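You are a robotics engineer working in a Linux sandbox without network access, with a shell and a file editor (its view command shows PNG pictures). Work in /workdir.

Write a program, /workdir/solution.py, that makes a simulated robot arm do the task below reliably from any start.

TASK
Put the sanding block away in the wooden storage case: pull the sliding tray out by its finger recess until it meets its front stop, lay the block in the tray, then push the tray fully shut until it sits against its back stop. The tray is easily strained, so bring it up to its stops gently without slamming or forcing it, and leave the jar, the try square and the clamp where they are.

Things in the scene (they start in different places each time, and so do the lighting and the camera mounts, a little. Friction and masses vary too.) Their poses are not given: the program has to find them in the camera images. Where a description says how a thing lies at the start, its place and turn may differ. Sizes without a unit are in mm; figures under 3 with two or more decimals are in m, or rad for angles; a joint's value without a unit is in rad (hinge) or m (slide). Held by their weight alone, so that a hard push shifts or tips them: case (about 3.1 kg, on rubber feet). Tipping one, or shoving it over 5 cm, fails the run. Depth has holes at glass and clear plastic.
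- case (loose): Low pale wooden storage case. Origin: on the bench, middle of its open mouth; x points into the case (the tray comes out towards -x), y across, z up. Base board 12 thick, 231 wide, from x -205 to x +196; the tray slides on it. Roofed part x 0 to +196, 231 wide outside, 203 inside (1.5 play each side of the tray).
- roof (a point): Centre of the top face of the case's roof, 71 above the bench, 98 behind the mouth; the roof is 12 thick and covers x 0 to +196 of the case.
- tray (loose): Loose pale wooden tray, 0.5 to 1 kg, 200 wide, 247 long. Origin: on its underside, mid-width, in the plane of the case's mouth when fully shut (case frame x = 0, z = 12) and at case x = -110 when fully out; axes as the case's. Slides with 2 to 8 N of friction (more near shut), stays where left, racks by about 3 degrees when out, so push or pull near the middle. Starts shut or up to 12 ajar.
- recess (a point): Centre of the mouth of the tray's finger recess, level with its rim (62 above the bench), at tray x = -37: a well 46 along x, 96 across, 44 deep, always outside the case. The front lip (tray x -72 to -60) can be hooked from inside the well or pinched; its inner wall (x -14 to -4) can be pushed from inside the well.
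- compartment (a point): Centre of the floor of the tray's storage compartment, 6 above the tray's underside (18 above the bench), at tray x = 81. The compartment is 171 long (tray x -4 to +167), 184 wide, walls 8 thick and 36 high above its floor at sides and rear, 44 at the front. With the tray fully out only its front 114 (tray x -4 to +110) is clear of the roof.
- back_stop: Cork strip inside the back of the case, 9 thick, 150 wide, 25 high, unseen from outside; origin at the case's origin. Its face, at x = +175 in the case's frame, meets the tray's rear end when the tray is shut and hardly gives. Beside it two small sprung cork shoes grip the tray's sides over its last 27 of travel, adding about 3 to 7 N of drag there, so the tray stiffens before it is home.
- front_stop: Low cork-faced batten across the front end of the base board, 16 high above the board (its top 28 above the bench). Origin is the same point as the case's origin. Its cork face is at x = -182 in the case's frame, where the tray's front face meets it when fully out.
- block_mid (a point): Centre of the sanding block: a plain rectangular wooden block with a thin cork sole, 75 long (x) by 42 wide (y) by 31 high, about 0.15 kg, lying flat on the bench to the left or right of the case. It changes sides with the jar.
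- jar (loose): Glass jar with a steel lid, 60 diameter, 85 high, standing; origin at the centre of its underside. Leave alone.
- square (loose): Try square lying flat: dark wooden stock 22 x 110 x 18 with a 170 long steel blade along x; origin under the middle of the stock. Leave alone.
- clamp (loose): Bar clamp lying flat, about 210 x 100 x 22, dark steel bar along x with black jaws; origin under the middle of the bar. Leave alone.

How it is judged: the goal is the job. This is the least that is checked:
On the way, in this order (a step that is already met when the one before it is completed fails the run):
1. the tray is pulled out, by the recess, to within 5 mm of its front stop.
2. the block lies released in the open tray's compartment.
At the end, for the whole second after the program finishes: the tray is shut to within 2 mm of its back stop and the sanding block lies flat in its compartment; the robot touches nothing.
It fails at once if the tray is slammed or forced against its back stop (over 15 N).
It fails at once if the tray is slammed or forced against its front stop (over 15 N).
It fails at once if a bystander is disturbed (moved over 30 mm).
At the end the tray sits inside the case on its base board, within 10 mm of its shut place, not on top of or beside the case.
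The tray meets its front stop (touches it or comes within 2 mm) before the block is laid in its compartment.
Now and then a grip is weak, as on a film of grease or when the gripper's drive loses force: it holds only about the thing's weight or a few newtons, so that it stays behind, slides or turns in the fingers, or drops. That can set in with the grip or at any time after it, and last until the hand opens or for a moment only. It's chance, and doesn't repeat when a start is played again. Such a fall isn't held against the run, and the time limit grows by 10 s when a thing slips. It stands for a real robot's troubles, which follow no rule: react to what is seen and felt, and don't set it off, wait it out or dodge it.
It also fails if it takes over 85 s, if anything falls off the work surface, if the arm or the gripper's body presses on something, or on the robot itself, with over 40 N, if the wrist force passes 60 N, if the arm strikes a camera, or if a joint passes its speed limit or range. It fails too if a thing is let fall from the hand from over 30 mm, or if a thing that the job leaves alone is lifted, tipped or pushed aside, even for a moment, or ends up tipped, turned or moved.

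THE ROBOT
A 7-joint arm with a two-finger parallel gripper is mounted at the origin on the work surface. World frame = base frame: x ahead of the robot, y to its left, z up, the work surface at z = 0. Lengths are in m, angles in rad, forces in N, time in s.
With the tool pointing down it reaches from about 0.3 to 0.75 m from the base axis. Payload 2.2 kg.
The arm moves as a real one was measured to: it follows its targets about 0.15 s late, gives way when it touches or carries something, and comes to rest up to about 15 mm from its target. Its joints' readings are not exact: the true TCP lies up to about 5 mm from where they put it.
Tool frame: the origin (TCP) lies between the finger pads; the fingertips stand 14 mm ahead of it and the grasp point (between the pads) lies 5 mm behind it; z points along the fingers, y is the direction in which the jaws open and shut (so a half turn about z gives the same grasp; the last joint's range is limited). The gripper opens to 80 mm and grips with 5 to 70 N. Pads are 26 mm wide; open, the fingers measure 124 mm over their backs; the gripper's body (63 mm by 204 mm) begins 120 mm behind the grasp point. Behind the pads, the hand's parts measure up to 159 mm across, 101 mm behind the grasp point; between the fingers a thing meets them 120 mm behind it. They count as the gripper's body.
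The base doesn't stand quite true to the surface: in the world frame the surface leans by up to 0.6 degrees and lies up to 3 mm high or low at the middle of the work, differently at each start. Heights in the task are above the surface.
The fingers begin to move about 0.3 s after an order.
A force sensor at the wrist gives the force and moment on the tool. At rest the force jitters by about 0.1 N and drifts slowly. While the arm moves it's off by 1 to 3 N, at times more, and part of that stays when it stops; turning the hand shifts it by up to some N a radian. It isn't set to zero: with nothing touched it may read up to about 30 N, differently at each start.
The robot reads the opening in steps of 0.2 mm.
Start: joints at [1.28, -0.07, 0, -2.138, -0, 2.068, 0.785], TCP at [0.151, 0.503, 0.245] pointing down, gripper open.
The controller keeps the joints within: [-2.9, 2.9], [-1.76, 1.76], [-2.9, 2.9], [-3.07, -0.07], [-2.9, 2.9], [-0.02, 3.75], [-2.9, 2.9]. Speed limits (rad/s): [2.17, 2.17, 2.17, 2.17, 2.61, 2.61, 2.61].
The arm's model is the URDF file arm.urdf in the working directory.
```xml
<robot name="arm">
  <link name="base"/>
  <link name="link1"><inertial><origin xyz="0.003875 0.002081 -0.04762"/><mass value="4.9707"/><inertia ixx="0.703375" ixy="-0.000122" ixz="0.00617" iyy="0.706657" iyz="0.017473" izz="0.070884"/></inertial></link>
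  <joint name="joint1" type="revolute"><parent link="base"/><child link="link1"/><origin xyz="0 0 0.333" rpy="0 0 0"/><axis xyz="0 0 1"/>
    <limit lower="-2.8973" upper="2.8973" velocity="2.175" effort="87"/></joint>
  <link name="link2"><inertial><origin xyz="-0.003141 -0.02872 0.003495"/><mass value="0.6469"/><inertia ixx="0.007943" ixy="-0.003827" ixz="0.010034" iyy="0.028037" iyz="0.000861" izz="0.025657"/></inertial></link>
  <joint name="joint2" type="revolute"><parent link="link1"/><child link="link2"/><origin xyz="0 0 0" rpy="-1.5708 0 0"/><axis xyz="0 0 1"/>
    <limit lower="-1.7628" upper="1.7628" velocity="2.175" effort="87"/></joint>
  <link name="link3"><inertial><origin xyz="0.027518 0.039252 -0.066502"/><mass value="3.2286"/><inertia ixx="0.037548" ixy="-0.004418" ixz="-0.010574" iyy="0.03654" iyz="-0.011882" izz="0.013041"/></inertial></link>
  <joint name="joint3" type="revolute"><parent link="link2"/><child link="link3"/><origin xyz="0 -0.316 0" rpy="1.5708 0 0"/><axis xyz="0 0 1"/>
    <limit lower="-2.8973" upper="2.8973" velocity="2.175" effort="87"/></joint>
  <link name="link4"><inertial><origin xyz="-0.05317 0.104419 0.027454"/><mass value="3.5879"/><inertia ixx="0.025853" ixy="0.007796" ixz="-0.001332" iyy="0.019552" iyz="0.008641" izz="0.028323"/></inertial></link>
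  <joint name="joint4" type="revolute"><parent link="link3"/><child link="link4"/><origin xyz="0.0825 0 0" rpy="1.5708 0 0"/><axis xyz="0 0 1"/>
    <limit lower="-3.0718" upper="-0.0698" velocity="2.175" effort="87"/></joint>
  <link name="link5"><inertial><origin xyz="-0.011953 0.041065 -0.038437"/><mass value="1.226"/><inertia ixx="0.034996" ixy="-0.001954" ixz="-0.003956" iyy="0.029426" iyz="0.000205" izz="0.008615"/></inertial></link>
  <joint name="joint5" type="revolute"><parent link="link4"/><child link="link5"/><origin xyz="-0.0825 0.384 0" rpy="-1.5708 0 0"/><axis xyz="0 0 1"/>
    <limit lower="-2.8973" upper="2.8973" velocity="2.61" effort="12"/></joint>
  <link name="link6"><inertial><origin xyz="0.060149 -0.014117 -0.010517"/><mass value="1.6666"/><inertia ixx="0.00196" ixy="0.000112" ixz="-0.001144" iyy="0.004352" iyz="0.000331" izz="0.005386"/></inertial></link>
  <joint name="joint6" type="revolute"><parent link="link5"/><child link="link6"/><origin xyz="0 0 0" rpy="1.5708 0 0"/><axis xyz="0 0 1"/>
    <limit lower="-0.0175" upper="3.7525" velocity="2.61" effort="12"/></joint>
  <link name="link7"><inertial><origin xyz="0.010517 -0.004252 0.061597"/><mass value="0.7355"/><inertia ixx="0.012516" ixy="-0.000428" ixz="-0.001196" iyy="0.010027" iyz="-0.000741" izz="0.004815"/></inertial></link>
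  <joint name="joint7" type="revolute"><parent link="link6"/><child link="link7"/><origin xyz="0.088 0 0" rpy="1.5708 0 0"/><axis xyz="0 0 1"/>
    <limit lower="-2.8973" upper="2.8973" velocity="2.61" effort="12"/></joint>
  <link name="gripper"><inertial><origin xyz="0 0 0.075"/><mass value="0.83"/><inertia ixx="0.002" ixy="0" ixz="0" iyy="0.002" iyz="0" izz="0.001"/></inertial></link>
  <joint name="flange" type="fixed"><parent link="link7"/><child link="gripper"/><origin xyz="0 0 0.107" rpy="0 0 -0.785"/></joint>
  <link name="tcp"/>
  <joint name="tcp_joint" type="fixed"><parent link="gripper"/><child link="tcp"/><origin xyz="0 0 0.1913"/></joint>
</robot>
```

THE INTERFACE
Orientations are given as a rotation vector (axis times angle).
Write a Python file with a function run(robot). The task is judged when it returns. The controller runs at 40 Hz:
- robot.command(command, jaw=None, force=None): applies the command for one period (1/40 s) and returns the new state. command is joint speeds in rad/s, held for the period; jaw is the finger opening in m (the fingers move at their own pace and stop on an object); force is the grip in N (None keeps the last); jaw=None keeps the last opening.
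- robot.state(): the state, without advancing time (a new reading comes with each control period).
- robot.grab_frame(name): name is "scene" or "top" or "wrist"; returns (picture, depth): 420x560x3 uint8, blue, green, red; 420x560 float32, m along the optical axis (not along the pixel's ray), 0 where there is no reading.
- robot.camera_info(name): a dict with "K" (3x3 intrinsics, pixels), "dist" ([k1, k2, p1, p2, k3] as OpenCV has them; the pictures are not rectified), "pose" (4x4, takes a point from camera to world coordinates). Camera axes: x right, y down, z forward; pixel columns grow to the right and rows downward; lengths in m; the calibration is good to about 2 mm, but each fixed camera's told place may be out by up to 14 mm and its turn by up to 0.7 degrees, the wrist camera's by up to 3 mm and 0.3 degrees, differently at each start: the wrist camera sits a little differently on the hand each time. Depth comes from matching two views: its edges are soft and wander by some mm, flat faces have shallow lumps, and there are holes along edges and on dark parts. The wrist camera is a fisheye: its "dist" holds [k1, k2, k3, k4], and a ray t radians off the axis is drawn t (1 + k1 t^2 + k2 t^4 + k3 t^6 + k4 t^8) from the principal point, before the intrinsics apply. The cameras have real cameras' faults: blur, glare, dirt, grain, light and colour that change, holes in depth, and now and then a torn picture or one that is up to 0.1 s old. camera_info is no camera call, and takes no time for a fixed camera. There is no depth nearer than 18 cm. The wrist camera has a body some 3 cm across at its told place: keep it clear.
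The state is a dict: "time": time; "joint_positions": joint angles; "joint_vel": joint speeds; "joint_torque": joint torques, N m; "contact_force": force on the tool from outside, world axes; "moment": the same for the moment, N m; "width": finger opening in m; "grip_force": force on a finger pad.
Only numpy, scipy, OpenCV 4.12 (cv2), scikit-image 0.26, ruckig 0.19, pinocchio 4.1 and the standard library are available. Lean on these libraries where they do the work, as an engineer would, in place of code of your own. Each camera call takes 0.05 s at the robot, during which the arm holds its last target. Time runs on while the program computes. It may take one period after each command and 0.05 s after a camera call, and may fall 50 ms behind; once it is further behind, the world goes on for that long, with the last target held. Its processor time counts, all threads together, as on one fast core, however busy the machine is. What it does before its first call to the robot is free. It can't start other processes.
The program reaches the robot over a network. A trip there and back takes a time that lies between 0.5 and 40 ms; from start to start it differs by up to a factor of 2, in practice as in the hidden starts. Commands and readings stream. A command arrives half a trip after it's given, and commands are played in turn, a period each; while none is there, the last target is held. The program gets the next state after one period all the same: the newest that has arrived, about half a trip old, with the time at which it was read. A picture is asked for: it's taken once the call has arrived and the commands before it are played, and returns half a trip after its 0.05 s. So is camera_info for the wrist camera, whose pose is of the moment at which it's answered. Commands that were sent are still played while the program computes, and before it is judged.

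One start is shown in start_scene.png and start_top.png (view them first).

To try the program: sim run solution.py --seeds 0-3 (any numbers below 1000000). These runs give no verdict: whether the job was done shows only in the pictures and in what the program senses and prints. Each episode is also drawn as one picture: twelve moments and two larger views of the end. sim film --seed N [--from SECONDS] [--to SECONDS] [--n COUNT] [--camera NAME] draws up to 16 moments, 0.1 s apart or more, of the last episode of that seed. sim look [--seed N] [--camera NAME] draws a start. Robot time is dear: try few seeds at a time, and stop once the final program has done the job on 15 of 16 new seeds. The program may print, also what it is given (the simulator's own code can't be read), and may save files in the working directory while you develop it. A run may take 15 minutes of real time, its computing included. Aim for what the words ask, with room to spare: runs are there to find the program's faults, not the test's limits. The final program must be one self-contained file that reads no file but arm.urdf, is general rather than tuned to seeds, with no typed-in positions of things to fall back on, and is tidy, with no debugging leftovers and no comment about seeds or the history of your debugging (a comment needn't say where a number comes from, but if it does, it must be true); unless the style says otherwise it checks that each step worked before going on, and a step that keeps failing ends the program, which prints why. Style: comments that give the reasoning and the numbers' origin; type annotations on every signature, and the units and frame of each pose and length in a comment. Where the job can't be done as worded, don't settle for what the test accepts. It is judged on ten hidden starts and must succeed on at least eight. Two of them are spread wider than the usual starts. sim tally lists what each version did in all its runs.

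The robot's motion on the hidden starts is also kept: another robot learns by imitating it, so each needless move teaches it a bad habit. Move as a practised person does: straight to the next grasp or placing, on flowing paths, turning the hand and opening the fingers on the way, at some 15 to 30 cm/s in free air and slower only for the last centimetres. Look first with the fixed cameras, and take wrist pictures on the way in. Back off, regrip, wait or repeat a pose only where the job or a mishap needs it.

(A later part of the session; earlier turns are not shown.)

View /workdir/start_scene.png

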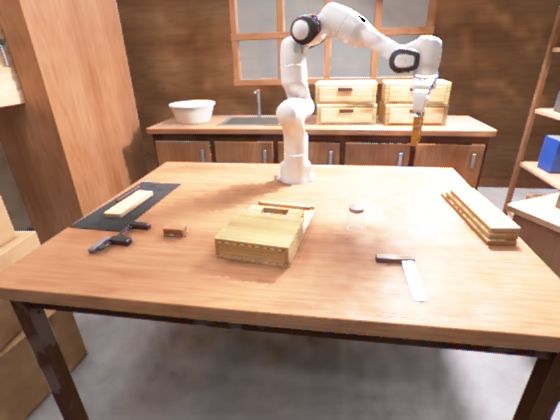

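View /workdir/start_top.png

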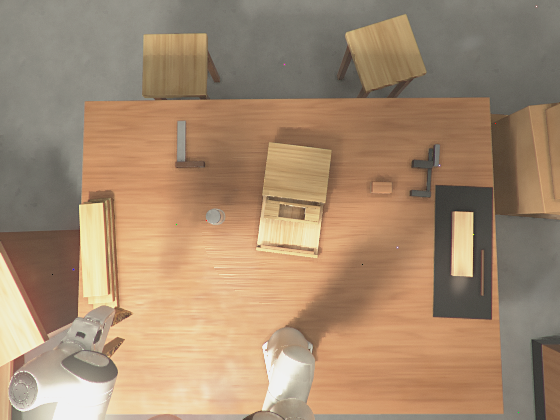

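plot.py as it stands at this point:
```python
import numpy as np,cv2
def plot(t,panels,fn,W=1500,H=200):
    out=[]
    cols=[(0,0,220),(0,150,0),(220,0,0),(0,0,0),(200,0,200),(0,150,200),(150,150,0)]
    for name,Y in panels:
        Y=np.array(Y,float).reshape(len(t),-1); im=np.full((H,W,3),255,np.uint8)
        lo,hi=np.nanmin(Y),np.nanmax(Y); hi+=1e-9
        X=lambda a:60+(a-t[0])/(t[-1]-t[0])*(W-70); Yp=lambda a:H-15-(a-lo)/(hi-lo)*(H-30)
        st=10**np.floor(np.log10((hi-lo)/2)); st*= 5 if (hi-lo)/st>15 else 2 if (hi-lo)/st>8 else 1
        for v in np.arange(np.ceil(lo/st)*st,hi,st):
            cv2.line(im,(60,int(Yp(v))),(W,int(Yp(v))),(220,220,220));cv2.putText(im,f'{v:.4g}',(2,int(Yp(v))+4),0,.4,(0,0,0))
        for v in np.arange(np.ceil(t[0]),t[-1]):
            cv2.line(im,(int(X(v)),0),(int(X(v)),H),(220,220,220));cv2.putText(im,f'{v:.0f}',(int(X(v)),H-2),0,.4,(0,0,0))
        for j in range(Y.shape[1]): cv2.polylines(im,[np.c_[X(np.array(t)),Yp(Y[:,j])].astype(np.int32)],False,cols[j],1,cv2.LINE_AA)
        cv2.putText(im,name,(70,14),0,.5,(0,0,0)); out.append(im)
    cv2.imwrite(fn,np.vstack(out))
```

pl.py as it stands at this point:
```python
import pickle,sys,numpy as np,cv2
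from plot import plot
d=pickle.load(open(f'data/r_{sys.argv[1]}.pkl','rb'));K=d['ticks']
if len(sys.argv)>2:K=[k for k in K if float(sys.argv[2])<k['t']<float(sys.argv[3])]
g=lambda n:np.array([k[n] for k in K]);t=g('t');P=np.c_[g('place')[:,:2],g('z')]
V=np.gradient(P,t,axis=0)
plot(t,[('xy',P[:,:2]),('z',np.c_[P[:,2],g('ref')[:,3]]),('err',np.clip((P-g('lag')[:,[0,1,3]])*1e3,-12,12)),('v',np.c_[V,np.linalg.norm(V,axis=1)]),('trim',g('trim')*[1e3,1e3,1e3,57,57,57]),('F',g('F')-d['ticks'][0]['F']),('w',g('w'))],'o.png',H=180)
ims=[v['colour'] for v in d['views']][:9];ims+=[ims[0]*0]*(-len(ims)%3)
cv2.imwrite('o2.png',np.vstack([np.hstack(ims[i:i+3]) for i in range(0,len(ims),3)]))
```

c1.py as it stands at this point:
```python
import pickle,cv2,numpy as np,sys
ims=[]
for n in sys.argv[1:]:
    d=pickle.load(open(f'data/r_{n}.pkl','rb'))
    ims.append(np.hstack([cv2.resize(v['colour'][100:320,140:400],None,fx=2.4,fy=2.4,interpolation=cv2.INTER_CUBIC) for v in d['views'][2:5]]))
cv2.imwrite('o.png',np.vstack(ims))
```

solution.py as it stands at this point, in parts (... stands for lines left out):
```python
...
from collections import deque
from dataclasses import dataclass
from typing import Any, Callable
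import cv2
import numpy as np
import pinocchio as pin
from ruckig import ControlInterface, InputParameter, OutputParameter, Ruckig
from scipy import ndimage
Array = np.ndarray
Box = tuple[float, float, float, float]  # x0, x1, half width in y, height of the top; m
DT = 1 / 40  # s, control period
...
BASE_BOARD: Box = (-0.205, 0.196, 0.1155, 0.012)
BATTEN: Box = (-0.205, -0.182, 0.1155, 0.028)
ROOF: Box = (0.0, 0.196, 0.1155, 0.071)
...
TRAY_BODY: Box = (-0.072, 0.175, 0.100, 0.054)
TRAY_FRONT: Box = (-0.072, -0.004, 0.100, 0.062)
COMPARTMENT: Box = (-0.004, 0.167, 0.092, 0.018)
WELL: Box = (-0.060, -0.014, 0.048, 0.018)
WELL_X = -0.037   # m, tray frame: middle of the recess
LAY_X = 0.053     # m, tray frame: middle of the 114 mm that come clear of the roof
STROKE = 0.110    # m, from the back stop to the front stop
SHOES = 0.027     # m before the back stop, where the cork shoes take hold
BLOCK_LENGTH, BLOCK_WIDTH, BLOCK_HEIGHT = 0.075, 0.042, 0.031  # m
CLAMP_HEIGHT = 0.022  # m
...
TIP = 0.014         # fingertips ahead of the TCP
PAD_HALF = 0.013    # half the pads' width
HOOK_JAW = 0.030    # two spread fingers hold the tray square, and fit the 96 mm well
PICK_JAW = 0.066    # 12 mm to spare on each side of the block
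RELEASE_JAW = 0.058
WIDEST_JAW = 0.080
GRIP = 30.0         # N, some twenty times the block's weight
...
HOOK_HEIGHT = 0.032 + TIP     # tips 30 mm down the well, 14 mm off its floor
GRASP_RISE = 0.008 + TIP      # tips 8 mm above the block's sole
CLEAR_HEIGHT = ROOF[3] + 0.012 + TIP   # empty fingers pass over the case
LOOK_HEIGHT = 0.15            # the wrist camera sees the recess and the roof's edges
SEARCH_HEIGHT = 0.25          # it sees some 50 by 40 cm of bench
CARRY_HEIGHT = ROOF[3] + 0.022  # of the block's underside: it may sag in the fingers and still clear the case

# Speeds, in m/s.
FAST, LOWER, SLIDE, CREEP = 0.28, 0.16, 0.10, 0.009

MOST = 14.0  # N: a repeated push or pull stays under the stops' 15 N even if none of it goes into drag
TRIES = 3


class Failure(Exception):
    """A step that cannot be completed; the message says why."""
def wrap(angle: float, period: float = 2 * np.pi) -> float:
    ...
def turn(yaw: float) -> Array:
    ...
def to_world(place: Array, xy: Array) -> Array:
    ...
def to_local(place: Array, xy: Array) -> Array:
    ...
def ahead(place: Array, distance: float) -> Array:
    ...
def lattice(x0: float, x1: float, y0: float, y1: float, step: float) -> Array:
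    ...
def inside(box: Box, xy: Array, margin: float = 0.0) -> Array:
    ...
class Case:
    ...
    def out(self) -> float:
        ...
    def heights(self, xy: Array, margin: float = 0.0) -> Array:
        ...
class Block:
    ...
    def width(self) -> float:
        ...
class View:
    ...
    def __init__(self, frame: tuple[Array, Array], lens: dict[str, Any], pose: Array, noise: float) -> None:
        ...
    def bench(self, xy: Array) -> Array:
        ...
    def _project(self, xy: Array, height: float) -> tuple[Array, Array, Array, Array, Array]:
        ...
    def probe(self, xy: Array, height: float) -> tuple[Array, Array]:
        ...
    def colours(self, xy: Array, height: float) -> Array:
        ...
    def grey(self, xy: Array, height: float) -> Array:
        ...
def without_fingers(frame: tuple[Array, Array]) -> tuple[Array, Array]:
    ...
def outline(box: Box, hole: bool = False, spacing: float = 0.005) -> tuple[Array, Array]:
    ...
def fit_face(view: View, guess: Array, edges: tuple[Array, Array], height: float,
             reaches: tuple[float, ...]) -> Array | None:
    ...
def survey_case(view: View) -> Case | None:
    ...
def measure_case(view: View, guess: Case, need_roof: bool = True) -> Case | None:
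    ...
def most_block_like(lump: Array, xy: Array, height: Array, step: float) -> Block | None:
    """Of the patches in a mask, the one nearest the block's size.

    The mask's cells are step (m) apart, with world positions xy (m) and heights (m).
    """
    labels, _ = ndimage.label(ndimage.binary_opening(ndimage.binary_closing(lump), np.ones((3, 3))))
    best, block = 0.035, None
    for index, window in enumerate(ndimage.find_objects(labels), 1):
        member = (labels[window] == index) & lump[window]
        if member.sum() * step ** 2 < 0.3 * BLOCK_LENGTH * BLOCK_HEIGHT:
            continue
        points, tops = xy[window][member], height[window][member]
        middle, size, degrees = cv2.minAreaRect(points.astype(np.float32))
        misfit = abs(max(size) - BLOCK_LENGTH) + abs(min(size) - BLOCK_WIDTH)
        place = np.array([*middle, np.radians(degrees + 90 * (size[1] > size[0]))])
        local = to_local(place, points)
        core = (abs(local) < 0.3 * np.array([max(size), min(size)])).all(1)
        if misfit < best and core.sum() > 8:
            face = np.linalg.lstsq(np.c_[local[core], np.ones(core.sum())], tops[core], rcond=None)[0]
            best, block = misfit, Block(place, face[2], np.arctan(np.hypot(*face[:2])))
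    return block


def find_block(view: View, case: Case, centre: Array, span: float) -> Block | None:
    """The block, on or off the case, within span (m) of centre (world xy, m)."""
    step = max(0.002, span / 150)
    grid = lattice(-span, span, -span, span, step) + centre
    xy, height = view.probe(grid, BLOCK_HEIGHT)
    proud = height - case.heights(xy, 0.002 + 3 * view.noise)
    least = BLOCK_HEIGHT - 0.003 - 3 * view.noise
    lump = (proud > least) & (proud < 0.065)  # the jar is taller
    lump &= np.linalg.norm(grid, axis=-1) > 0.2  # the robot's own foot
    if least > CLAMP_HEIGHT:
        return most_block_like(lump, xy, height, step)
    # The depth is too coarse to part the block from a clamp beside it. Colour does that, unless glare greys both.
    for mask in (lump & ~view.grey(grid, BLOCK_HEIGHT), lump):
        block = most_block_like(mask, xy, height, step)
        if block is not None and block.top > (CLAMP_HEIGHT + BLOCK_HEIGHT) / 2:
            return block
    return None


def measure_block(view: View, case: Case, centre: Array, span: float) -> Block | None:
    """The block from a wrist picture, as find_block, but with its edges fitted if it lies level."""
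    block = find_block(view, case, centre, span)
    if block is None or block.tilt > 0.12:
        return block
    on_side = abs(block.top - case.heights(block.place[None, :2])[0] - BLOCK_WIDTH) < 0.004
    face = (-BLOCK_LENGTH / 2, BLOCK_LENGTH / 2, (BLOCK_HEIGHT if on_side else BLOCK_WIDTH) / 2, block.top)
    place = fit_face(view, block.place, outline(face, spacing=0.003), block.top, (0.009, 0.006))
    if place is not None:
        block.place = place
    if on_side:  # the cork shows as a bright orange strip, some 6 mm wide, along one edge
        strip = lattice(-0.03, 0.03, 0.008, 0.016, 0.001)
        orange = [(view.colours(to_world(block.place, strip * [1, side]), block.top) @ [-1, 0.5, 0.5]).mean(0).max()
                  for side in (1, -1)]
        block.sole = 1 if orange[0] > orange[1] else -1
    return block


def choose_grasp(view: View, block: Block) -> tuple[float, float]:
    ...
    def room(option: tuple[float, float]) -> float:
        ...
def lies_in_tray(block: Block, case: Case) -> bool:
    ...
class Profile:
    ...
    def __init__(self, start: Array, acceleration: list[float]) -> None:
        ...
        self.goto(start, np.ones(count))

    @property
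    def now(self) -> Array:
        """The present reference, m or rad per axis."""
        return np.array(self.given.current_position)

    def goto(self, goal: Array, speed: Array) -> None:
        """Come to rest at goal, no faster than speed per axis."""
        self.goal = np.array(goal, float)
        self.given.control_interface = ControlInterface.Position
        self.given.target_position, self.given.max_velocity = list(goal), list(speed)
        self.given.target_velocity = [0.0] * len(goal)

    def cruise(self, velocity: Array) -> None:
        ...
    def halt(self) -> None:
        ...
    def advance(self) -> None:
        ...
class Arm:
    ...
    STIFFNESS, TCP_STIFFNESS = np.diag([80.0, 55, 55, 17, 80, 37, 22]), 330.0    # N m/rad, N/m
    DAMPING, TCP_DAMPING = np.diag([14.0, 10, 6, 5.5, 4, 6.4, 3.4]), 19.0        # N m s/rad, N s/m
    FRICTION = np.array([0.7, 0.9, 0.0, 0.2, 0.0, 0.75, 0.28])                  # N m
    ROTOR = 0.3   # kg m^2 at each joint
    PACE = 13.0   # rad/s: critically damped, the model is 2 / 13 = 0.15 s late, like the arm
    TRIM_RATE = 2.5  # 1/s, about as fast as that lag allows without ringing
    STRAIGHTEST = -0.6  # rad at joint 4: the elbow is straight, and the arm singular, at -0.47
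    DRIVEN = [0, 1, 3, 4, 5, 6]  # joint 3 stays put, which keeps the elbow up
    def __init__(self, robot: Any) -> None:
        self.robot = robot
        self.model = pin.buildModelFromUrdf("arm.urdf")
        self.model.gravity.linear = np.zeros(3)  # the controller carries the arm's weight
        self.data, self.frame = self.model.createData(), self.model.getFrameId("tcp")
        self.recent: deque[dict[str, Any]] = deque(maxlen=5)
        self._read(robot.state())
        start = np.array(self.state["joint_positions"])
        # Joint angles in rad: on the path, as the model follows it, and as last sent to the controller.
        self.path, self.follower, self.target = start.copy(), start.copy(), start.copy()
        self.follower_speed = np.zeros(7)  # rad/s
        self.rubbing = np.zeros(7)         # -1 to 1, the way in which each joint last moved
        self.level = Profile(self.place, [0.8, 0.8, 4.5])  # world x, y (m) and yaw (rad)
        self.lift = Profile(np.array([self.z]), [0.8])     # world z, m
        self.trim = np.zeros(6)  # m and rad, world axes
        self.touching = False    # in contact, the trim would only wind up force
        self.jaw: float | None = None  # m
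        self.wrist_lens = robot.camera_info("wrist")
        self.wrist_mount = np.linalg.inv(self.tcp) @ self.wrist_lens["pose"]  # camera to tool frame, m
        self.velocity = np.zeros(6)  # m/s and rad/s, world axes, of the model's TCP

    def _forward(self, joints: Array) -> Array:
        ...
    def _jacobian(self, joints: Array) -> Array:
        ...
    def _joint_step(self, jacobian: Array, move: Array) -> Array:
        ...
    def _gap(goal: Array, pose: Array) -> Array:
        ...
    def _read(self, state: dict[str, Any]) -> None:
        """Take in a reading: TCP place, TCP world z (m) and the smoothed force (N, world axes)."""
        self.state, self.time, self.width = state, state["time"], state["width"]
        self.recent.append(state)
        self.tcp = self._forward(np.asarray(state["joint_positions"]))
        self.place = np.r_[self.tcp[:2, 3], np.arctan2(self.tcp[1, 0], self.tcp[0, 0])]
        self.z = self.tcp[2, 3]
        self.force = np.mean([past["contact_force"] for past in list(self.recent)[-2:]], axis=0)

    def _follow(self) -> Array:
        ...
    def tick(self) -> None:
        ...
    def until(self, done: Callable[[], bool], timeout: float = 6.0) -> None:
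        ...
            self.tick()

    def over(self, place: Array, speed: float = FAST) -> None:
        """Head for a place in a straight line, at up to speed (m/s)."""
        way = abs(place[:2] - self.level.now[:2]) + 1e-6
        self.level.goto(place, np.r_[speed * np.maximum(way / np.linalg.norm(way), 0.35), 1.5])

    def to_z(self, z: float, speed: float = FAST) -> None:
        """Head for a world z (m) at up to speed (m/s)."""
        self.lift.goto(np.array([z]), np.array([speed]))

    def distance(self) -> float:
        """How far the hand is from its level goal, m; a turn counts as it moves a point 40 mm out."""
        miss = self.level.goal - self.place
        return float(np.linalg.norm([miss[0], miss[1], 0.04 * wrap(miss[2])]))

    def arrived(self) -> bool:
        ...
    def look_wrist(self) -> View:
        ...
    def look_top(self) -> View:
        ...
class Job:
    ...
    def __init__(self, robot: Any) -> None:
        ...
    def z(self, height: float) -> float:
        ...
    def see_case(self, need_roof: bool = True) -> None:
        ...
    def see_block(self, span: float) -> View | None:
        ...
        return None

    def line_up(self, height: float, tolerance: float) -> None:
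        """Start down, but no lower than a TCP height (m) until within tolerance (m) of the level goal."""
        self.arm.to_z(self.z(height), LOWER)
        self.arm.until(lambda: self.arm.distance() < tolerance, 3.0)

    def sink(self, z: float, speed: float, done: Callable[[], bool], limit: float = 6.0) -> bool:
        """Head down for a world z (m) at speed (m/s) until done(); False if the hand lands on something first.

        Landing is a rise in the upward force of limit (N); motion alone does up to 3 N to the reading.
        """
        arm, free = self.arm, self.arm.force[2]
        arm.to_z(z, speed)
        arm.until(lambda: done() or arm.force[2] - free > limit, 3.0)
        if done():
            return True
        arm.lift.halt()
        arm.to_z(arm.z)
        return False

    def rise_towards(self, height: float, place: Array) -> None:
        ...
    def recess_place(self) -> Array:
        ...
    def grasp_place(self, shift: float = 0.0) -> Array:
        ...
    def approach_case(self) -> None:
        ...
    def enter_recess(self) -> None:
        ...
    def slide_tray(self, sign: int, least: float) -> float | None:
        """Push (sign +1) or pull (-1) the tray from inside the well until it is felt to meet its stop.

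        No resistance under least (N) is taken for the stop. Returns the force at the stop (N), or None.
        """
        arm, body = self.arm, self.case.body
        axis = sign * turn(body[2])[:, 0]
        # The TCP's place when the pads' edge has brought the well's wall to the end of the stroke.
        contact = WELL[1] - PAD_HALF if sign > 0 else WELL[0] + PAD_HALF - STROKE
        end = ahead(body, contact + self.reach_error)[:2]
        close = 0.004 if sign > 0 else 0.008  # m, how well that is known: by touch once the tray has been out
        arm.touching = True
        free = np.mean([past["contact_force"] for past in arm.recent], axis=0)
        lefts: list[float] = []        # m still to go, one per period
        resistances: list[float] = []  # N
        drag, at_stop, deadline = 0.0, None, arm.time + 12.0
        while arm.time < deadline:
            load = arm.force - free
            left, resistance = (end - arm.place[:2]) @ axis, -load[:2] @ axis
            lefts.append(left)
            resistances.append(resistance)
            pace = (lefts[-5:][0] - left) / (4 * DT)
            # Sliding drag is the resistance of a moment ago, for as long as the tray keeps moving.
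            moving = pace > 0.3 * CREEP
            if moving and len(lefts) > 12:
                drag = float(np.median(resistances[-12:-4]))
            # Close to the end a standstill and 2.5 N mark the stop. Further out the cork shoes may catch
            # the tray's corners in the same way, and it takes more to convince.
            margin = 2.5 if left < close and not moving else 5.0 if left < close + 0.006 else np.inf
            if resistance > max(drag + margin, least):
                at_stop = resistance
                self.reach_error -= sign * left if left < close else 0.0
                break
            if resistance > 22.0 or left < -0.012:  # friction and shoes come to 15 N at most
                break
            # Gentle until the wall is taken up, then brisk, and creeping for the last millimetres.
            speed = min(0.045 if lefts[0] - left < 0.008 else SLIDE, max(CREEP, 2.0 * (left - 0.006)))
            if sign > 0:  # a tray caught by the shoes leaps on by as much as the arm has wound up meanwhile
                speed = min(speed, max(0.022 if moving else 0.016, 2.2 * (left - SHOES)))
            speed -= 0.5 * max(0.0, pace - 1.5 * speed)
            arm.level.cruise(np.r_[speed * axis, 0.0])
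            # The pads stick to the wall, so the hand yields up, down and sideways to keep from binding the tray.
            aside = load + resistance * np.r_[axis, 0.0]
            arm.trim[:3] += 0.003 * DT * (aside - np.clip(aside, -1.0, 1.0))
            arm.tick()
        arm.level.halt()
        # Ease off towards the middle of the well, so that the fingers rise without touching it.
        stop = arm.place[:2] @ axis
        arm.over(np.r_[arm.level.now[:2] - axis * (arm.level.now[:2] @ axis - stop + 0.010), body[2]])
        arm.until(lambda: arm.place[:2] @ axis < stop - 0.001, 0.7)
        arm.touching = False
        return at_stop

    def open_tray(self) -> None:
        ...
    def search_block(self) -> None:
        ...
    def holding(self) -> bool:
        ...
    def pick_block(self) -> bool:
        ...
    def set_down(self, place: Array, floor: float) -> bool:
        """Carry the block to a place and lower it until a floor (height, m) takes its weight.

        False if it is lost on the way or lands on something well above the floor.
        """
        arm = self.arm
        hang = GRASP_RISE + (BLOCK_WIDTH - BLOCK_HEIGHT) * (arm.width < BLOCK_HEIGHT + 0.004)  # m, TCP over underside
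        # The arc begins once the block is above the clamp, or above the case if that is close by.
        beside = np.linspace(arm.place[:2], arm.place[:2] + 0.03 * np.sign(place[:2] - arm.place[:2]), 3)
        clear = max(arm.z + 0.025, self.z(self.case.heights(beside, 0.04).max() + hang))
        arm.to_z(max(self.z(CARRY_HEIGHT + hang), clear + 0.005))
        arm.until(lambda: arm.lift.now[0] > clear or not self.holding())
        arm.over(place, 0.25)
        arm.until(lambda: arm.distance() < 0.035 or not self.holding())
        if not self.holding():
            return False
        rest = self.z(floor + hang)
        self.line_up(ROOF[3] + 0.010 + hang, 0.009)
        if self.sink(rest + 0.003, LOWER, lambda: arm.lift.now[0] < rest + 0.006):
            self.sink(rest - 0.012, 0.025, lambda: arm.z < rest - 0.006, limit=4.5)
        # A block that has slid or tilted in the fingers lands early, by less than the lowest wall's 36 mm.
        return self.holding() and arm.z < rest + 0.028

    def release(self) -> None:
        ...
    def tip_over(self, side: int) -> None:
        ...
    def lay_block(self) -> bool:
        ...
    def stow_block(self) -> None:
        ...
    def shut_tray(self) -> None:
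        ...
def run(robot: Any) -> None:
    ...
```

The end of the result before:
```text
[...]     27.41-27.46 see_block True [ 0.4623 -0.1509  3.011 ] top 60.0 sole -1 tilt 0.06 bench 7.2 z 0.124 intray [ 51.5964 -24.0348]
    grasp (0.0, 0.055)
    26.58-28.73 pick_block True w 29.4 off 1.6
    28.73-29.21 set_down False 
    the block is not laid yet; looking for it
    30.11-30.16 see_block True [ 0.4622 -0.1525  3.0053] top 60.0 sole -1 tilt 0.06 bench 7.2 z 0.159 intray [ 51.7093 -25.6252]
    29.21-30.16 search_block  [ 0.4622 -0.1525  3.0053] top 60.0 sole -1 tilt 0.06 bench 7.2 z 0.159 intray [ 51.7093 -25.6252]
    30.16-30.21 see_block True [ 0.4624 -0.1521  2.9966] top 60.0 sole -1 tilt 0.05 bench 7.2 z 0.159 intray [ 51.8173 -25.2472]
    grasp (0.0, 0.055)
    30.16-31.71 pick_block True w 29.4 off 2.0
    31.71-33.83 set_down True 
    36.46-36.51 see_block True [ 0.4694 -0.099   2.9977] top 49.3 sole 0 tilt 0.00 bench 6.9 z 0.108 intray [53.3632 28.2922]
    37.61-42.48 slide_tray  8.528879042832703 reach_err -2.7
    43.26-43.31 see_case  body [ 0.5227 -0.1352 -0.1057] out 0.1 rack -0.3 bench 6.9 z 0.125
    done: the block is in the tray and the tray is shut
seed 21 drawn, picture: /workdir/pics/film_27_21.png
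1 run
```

```bash
cd /workdir; cat > c2.py <<'E'
import pickle,cv2,numpy as np,sys
from solution import *
from plot import plot
rows=[];P=[]
for n in sys.argv[1:]:
    d=pickle.load(open(f'data/r_{n}.pkl','rb'));c=Case(**[e for e in d['ev'] if e[0]=='see_case'][1][4])
    for v in d['views'][3:]:
        V=View((v['colour'],v['depth']),v['lens'],v['pose'],.001);b=measure_block(V,c,v['pose'][:2,3],.18)
        if b is None: continue
        g=to_world(b.place,lattice(-.05,.05,-.03,.03,.00033));im=V.colour[V._project(g,b.top)[:2]].copy()
        prof=V.colours(g,b.top)[60:240].mean(0)
        pi=np.full((150,im.shape[1],3),255,np.uint8)
        for y,col in ((prof@[-1,.5,.5]*2,(0,0,255)),(prof.mean(1)*.8,(0,0,0))): cv2.polylines(pi,[np.c_[np.arange(len(y)),149-y].astype(np.int32)],False,col)
        for y in (-.0155,.0155): cv2.line(pi,(int((y+.03)/.00033),0),(int((y+.03)/.00033),150),(200,200,200))
        cv2.putText(im,f'{b.sole}',(5,20),0,.7,(255,255,255));rows.append(np.vstack([im,pi]))
cv2.imwrite('o.png',np.hstack(rows))
E
python3 c2.py 2185995780 2185895535; cp o.png o3.png; python3 pl.py 2185895535 13 37
```

View /workdir/o3.png

View /workdir/o.png

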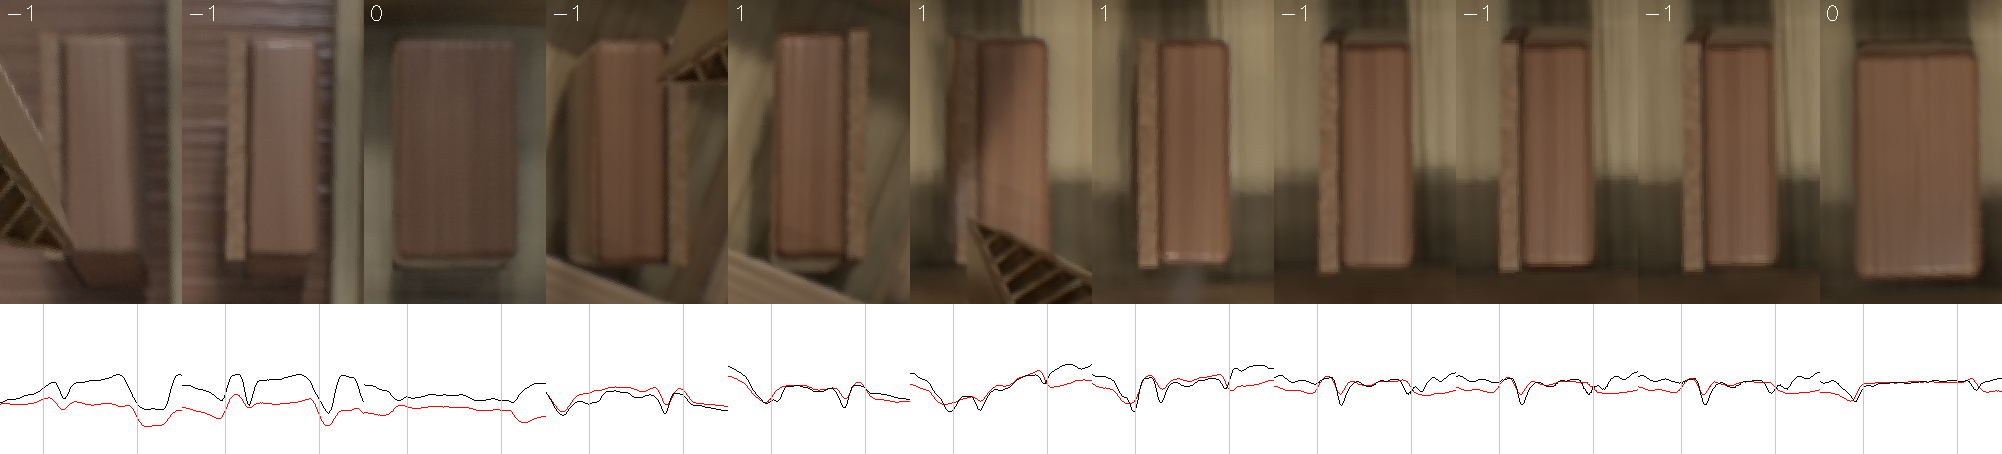

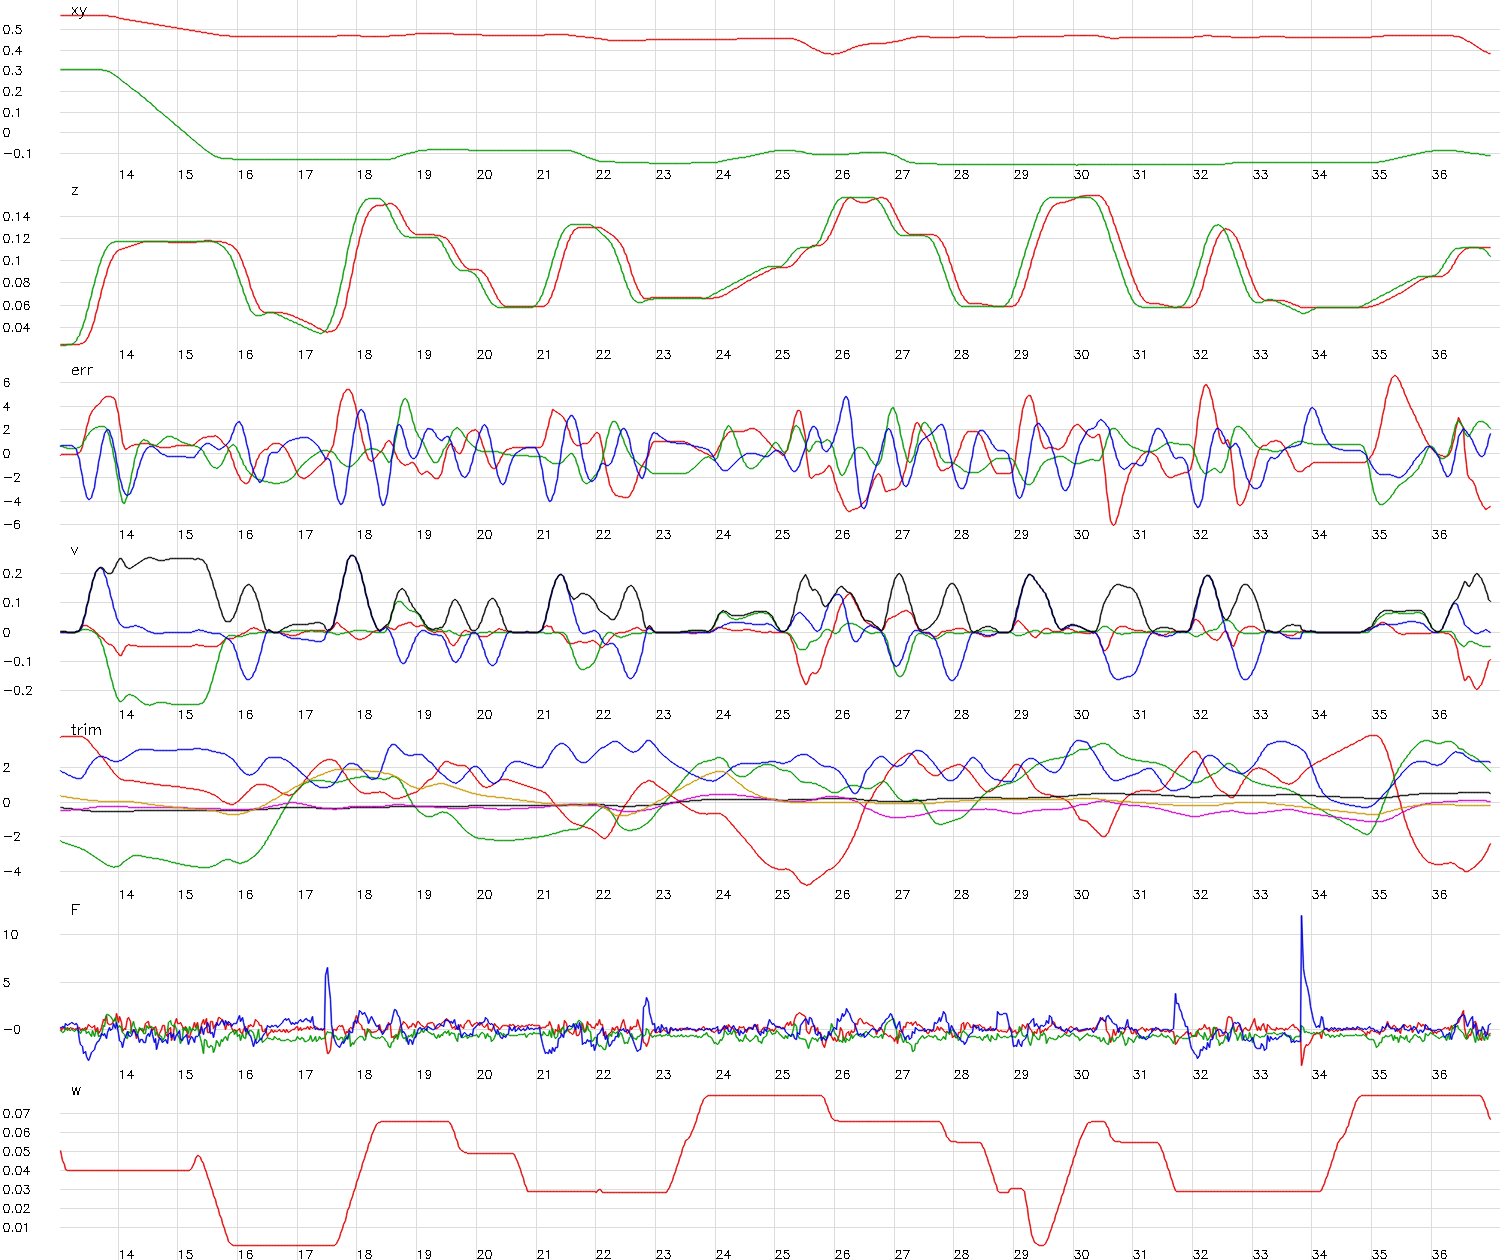

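```bash
cd /workdir; python3 - <<'E'
s=open('solution.py').read()
def rep(a,b):
    global s
    assert s.count(a)==1,(s.count(a),a)
    s=s.replace(a,b)
a=s.index("    if on_side:  # the cork"); b=s.index("    return block\n\n\ndef choose_grasp")
s=s[:a]+'''    if on_side:  # a dark line parts the cork from the wood, some 8 mm from the middle
        strip = lattice(-0.03, 0.03, 0.002, 0.0145, 0.001)
        contrasts = []
        for side in (1, -1):
            shade = np.median(view.colours(to_world(block.place, strip * [1, side]), block.top).sum(-1), axis=0)
            contrasts.append(np.max(np.minimum(shade[:-6], shade[6:]) - shade[3:-3]))
        block.sole = 1 if contrasts[0] > contrasts[1] else -1
'''+s[b:]
rep('''    def goto(self, goal: Array, speed: Array) -> None:
        """Come to rest at goal, no faster than speed per axis."""''','''    def goto(self, goal: Array, speed: Array, passing: float = 0.0) -> None:
        """Reach goal with the passing velocity, at rest by default, going no faster than speed per axis."""''')
rep("self.given.target_velocity = [0.0] * len(goal)","self.given.target_velocity = [passing] * len(goal)")
rep('''    def to_z(self, z: float, speed: float = FAST) -> None:
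        """Head for a world z (m) at up to speed (m/s)."""
        self.lift.goto(np.array([z]), np.array([speed]))
''','''    def to_z(self, z: float, speed: float = FAST, passing: float = 0.0) -> None:
        """Head for a world z (m) at up to speed (m/s), to arrive with the passing velocity (m/s, upward)."""
        self.lift.goto(np.array([z]), np.array([speed]), passing)

    def usual_force(self, periods: int) -> Array:
        """The median force (N, world axes) over the last periods, which serves as the sensor's zero."""
        return np.median([past["contact_force"] for past in list(self.recent)[-periods:]], axis=0)
''')
rep("deque(maxlen=5)","deque(maxlen=40)")
rep('''np.mean([past["contact_force"] for past in list(self.recent)[-2:]], axis=0)''',"self.usual_force(2)")
rep('''np.mean([past["contact_force"] for past in arm.recent], axis=0)''',"arm.usual_force(6)")
a=s.index("    def sink(self"); b=s.index("        if done():")
s=s[:a]+'''    def sink(self, z: float, speed: float, done: Callable[[], bool], passing: float = 0.0) -> bool:
        """Head down as Arm.to_z does until done(); False if the hand lands on something first."""
        arm, free = self.arm, self.arm.usual_force(30)[2]
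        arm.to_z(z, speed, passing)
        arm.until(lambda: done() or arm.force[2] - free > 5.5, 3.0)  # N; braking alone reads up to 3.5
'''+s[b:]
rep('''        if self.sink(rest + 0.003, LOWER, lambda: arm.lift.now[0] < rest + 0.006):
            self.sink(rest - 0.012, 0.025, lambda: arm.z < rest - 0.006, limit=4.5)
''','''        if self.sink(rest + 0.003, LOWER, lambda: arm.lift.now[0] < rest + 0.004 or not self.holding(), -TOUCH):
            self.sink(rest - 0.020, TOUCH, lambda: arm.z < rest - 0.006 or not self.holding())
            arm.lift.halt()
            arm.to_z(arm.z)
''')
rep("FAST, LOWER, SLIDE, CREEP = 0.28, 0.16, 0.10, 0.009\n","""FAST, LOWER = 0.28, 0.16  # in free air: across, and down towards things
SLIDE = 0.10              # with the tray in mid-stroke
TOUCH = 0.025             # setting the block down
CREEP = 0.009             # meeting a stop; in trials the jolt at this speed was 1 to 2 N
""")
open('solution.py','w').write(s)
E
python3 c2.py 2185995780 2185895535; cp o.png o3.png
cat solution.py rec.py > dev.py; sim run dev.py --seeds 109,115,116,124,130,138,134,111
```

View /workdir/o3.png

```text
seed 109: ran (24.92 s, 0.13 s of it while the program computed)
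  peaks (forces smoothed over 0.04 s; joint_speed as a share of its limit): {'wrist_N': 9.06, 'joint_speed': 0.34}
  printed:
    log 2294830551
    3.28-3.33 see_case  body [ 0.5974 -0.0782 -0.0511] out 5.8 rack 0.2 bench 7.3 z 0.173
    4.31-8.23 slide_tray  4.488423502126886 reach_err -0.5
    8.83-8.88 see_case  body [ 0.5974 -0.0782 -0.0511] out 109.5 rack 0.0 bench 6.4 z 0.116
    10.73-10.78 see_block True [ 0.4295 -0.458   0.5326] top 30.4 sole 0 tilt 0.01 bench 11.2 z 0.132 intray [ -39.0989 -388.9124]
    grasp (-0.008, 0.066)
    8.88-12.03 pick_block True w 40.5 off 9.8
    12.03-15.43 set_down True 
    16.56-16.62 see_block True [ 0.5388 -0.0741  3.0942] top 49.3 sole 0 tilt 0.01 bench 7.1 z 0.106 intray [50.7851 -0.0162]
    17.67-22.74 slide_tray  8.121150206152645 reach_err 0.4
    23.52-23.57 see_case  body [ 0.5975 -0.0785 -0.0502] out -0.1 rack -0.5 bench 7.2 z 0.124
    done: the block is in the tray and the tray is shut
seed 115: ran (23.99 s, 0.08 s of it while the program computed)
  peaks (forces smoothed over 0.04 s; joint_speed as a share of its limit): {'wrist_N': 9.8, 'joint_speed': 0.64}
  printed:
    log 2294932802
    2.78-2.83 see_case  body [0.5744 0.0588 0.1497] out 12.5 rack -0.1 bench -0.6 z 0.172
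    3.81-7.81 slide_tray  5.097341750684527 reach_err -1.9
    8.43-8.48 see_case  body [0.5744 0.0588 0.1497] out 110.3 rack -0.1 bench -0.6 z 0.114
    10.13-10.18 see_block True [ 0.4532 -0.3066  1.6683] top 31.0 sole 0 tilt 0.01 bench 0.6 z 0.123 intray [ -63.3291 -344.2701]
    8.48-11.43 pick_block True w 40.5 off -0.0
    11.43-14.76 set_down True 
    15.88-15.93 see_block True [0.5158 0.0536 0.1474] top 49.3 sole 0 tilt 0.00 bench -0.8 z 0.099 intray [51.583   2.7109]
    17.03-21.86 slide_tray  6.9808687473141555 reach_err -1.7
    22.63-22.69 see_case  body [0.574  0.059  0.1481] out -0.0 rack 0.2 bench -0.9 z 0.117
    done: the block is in the tray and the tray is shut
seed 116: ran (23.41 s, 0.1 s of it while the program computed)
  peaks (forces smoothed over 0.04 s; joint_speed as a share of its limit): {'wrist_N': 9.84, 'joint_speed': 0.39}
  printed:
    log 2294968421
    2.67-2.73 see_case  body [0.5674 0.0836 0.1959] out 6.5 rack 0.1 bench 4.7 z 0.174
    3.80-7.92 slide_tray  4.706108822671156 reach_err -3.0
    8.55-8.60 see_case  body [0.5674 0.0836 0.1959] out 110.3 rack -0.0 bench 3.9 z 0.119
    9.90-9.95 see_block True [0.411  0.2981 2.8438] top 31.0 sole 0 tilt 0.01 bench 4.5 z 0.128 intray [ -1.3754 239.6923]
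    8.60-11.20 pick_block True w 40.5 off 1.6
    11.20-14.05 set_down True 
    15.18-15.23 see_block True [0.51   0.0727 0.2136] top 49.3 sole 0 tilt 0.01 bench 4.3 z 0.104 intray [51.8732 -0.6011]
    16.33-21.28 slide_tray  7.989717406231897 reach_err -2.6
    22.06-22.11 see_case  body [0.567  0.0838 0.1975] out 0.1 rack -0.4 bench 4.6 z 0.122
    done: the block is in the tray and the tray is shut
seed 124: ran (24.02 s, 0.11 s of it while the program computed)
  peaks (forces smoothed over 0.04 s; joint_speed as a share of its limit): {'wrist_N': 9.34, 'joint_speed': 0.35}
  printed:
    log 2294732322
    2.86-2.91 see_case  body [0.5429 0.0538 0.2194] out 3.4 rack -0.2 bench 2.0 z 0.172
    4.18-7.88 slide_tray  5.2488337765270945 reach_err 1.8
    8.51-8.56 see_case  body [0.5429 0.0538 0.2194] out 109.6 rack 0.6 bench 2.5 z 0.117
    10.21-10.26 see_block True [ 0.5629 -0.2991  2.2898] top 30.9 sole 0 tilt 0.00 bench 0.8 z 0.131 intray [  48.9085 -350.5282]
    8.56-11.56 pick_block True w 40.5 off 1.7
    11.56-14.83 set_down True 
    15.96-16.01 see_block True [0.4872 0.0453 0.2421] top 49.2 sole 0 tilt 0.02 bench 1.9 z 0.102 intray [53.4512  2.0846]
    17.11-21.88 slide_tray  8.362955817164774 reach_err 1.6
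    22.66-22.72 see_case  body [0.5424 0.0542 0.2231] out -0.2 rack -0.0 bench 1.7 z 0.120
    done: the block is in the tray and the tray is shut
seed 130: ran (25.08 s, 0.07 s of it while the program computed)
  peaks (forces smoothed over 0.04 s; joint_speed as a share of its limit): {'wrist_N': 13.43, 'joint_speed': 0.5}
  printed:
    log 2327894919
    2.75-2.80 see_case  body [ 0.5644  0.0483 -0.0156] out 4.0 rack 0.4 bench 4.3 z 0.174
    3.77-7.40 slide_tray  4.927420096451619 reach_err 1.9
    8.03-8.07 see_case  body [ 0.5644  0.0483 -0.0156] out 109.8 rack 0.6 bench 4.1 z 0.119
    10.32-10.38 see_block True [ 0.4656 -0.4583  1.4641] top 30.8 sole 0 tilt 0.01 bench 1.9 z 0.128 intray [  13.8104 -508.9854]
    8.07-11.66 pick_block True w 40.5 off -0.7
    11.66-15.88 set_down True 
    17.06-17.11 see_block True [0.5069 0.0501 3.1168] top 49.5 sole 0 tilt 0.00 bench 4.3 z 0.103 intray [52.2533 -0.3102]
    18.18-22.96 slide_tray  5.997353093749766 reach_err 2.2
    23.73-23.78 see_case  body [ 0.5641  0.0477 -0.0121] out 0.0 rack -0.2 bench 4.4 z 0.122
    done: the block is in the tray and the tray is shut
seed 138: ran (24.86 s, 0.16 s of it while the program computed)
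  peaks (forces smoothed over 0.04 s; joint_speed as a share of its limit): {'wrist_N': 10.48, 'joint_speed': 0.43}
  printed:
    log 2328589089
    3.26-3.31 see_case  body [ 0.6009 -0.0327  0.1917] out 2.3 rack 0.3 bench 1.6 z 0.173
    4.28-8.28 slide_tray  6.540551300276066 reach_err -0.9
    8.91-8.96 see_case  body [ 0.6009 -0.0327  0.1917] out 109.5 rack 0.2 bench 1.4 z 0.117
    10.58-10.63 see_block True [ 0.5513 -0.3956  1.2617] top 30.8 sole 0 tilt 0.00 bench 3.3 z 0.130 intray [  -9.8679 -347.3439]
    8.96-12.26 pick_block True w 40.5 off 0.4
    12.26-15.56 set_down True 
    16.68-16.73 see_block True [ 0.5415 -0.0365  0.1886] top 49.1 sole 0 tilt 0.01 bench 1.4 z 0.101 intray [50.4359  6.8524]
    17.83-22.73 slide_tray  10.454986491214182 reach_err -0.9
    23.51-23.56 see_case  body [ 0.6008 -0.0327  0.1962] out 0.0 rack -0.6 bench 1.4 z 0.119
    done: the block is in the tray and the tray is shut
seed 134: ran (27.98 s, 0.1 s of it while the program computed)
  peaks (forces smoothed over 0.04 s; joint_speed as a share of its limit): {'wrist_N': 11.0, 'joint_speed': 0.44}
  printed:
    log 2328985034
    2.95-3.00 see_case  body [0.6346 0.0698 0.1268] out 9.6 rack 0.1 bench -1.0 z 0.175
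    4.03-8.10 slide_tray  5.338121857229973 reach_err -1.6
    8.72-8.78 see_case  body [0.6346 0.0698 0.1268] out 110.2 rack 0.1 bench -0.7 z 0.114
    10.22-10.28 see_block True [0.4714 0.3356 2.5624] top 31.1 sole 0 tilt 0.01 bench 1.3 z 0.122 intray [-17.6508 283.4267]
    8.78-11.88 pick_block True w 40.5 off -0.0
    11.88-12.43 set_down False 
    the block is not laid yet; looking for it
    13.66-13.71 see_block True [0.4769 0.3416 2.548 ] top 31.1 sole 0 tilt 0.01 bench 1.4 z 0.151 intray [-11.4365 288.7402]
    12.43-13.71 search_block  [0.4769 0.3416 2.548 ] top 31.1 sole 0 tilt 0.01 bench 1.4 z 0.151 intray [-11.4365 288.7402]
    13.71-13.76 see_block True [0.4764 0.3418 2.5572] top 31.1 sole 0 tilt 0.02 bench 1.5 z 0.151 intray [-11.8307 288.9791]
    13.71-15.46 pick_block True w 40.5 off 1.3
    15.46-18.51 set_down True 
    19.63-19.68 see_block True [0.5773 0.0633 0.1517] top 49.4 sole 0 tilt 0.00 bench -0.8 z 0.099 intray [52.5628 -0.1325]
    20.78-25.86 slide_tray  8.608437448590747 reach_err -1.1
    26.63-26.68 see_case  body [0.6344 0.0697 0.1251] out 0.5 rack -0.0 bench -0.9 z 0.117
    done: the block is in the tray and the tray is shut
seed 111: ran (23.59 s, 0.09 s of it while the program computed)
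  peaks (forces smoothed over 0.04 s; joint_speed as a share of its limit): {'wrist_N': 8.87, 'joint_speed': 0.34}
  printed:
    log 2331501422
    3.44-3.49 see_case  body [ 0.5509 -0.1406  0.0825] out 3.7 rack 0.0 bench 6.8 z 0.173
    4.54-8.27 slide_tray  5.92369631915099 reach_err 1.4
    8.89-8.94 see_case  body [ 0.5509 -0.1406  0.0825] out 109.3 rack 0.7 bench 6.4 z 0.121
    10.04-10.09 see_block True [ 0.3672 -0.3488  0.0795] top 30.7 sole 0 tilt 0.00 bench 7.5 z 0.131 intray [ -93.2885 -191.4613]
    8.94-11.64 pick_block True w 40.5 off 0.8
    11.64-14.42 set_down True 
    15.54-15.59 see_block True [ 0.4948 -0.1421  0.0582] top 49.2 sole 0 tilt 0.01 bench 6.4 z 0.106 intray [53.3159  2.2878]
    16.69-21.47 slide_tray  7.801128438345694 reach_err 1.3
    22.24-22.29 see_case  body [ 0.5509 -0.1412  0.0865] out -0.1 rack 0.5 bench 6.5 z 0.124
    done: the block is in the tray and the tray is shut
seed 109 drawn, picture: /workdir/pics/film_35_109.png
seed 111 drawn, picture: /workdir/pics/film_35_111.png
seed 115 drawn, picture: /workdir/pics/film_35_115.png
seed 116 drawn, picture: /workdir/pics/film_35_116.png
seed 124 drawn, picture: /workdir/pics/film_35_124.png
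seed 130 drawn, picture: /workdir/pics/film_35_130.png
seed 134 drawn, picture: /workdir/pics/film_35_134.png
seed 138 drawn, picture: /workdir/pics/film_35_138.png
8 run
```

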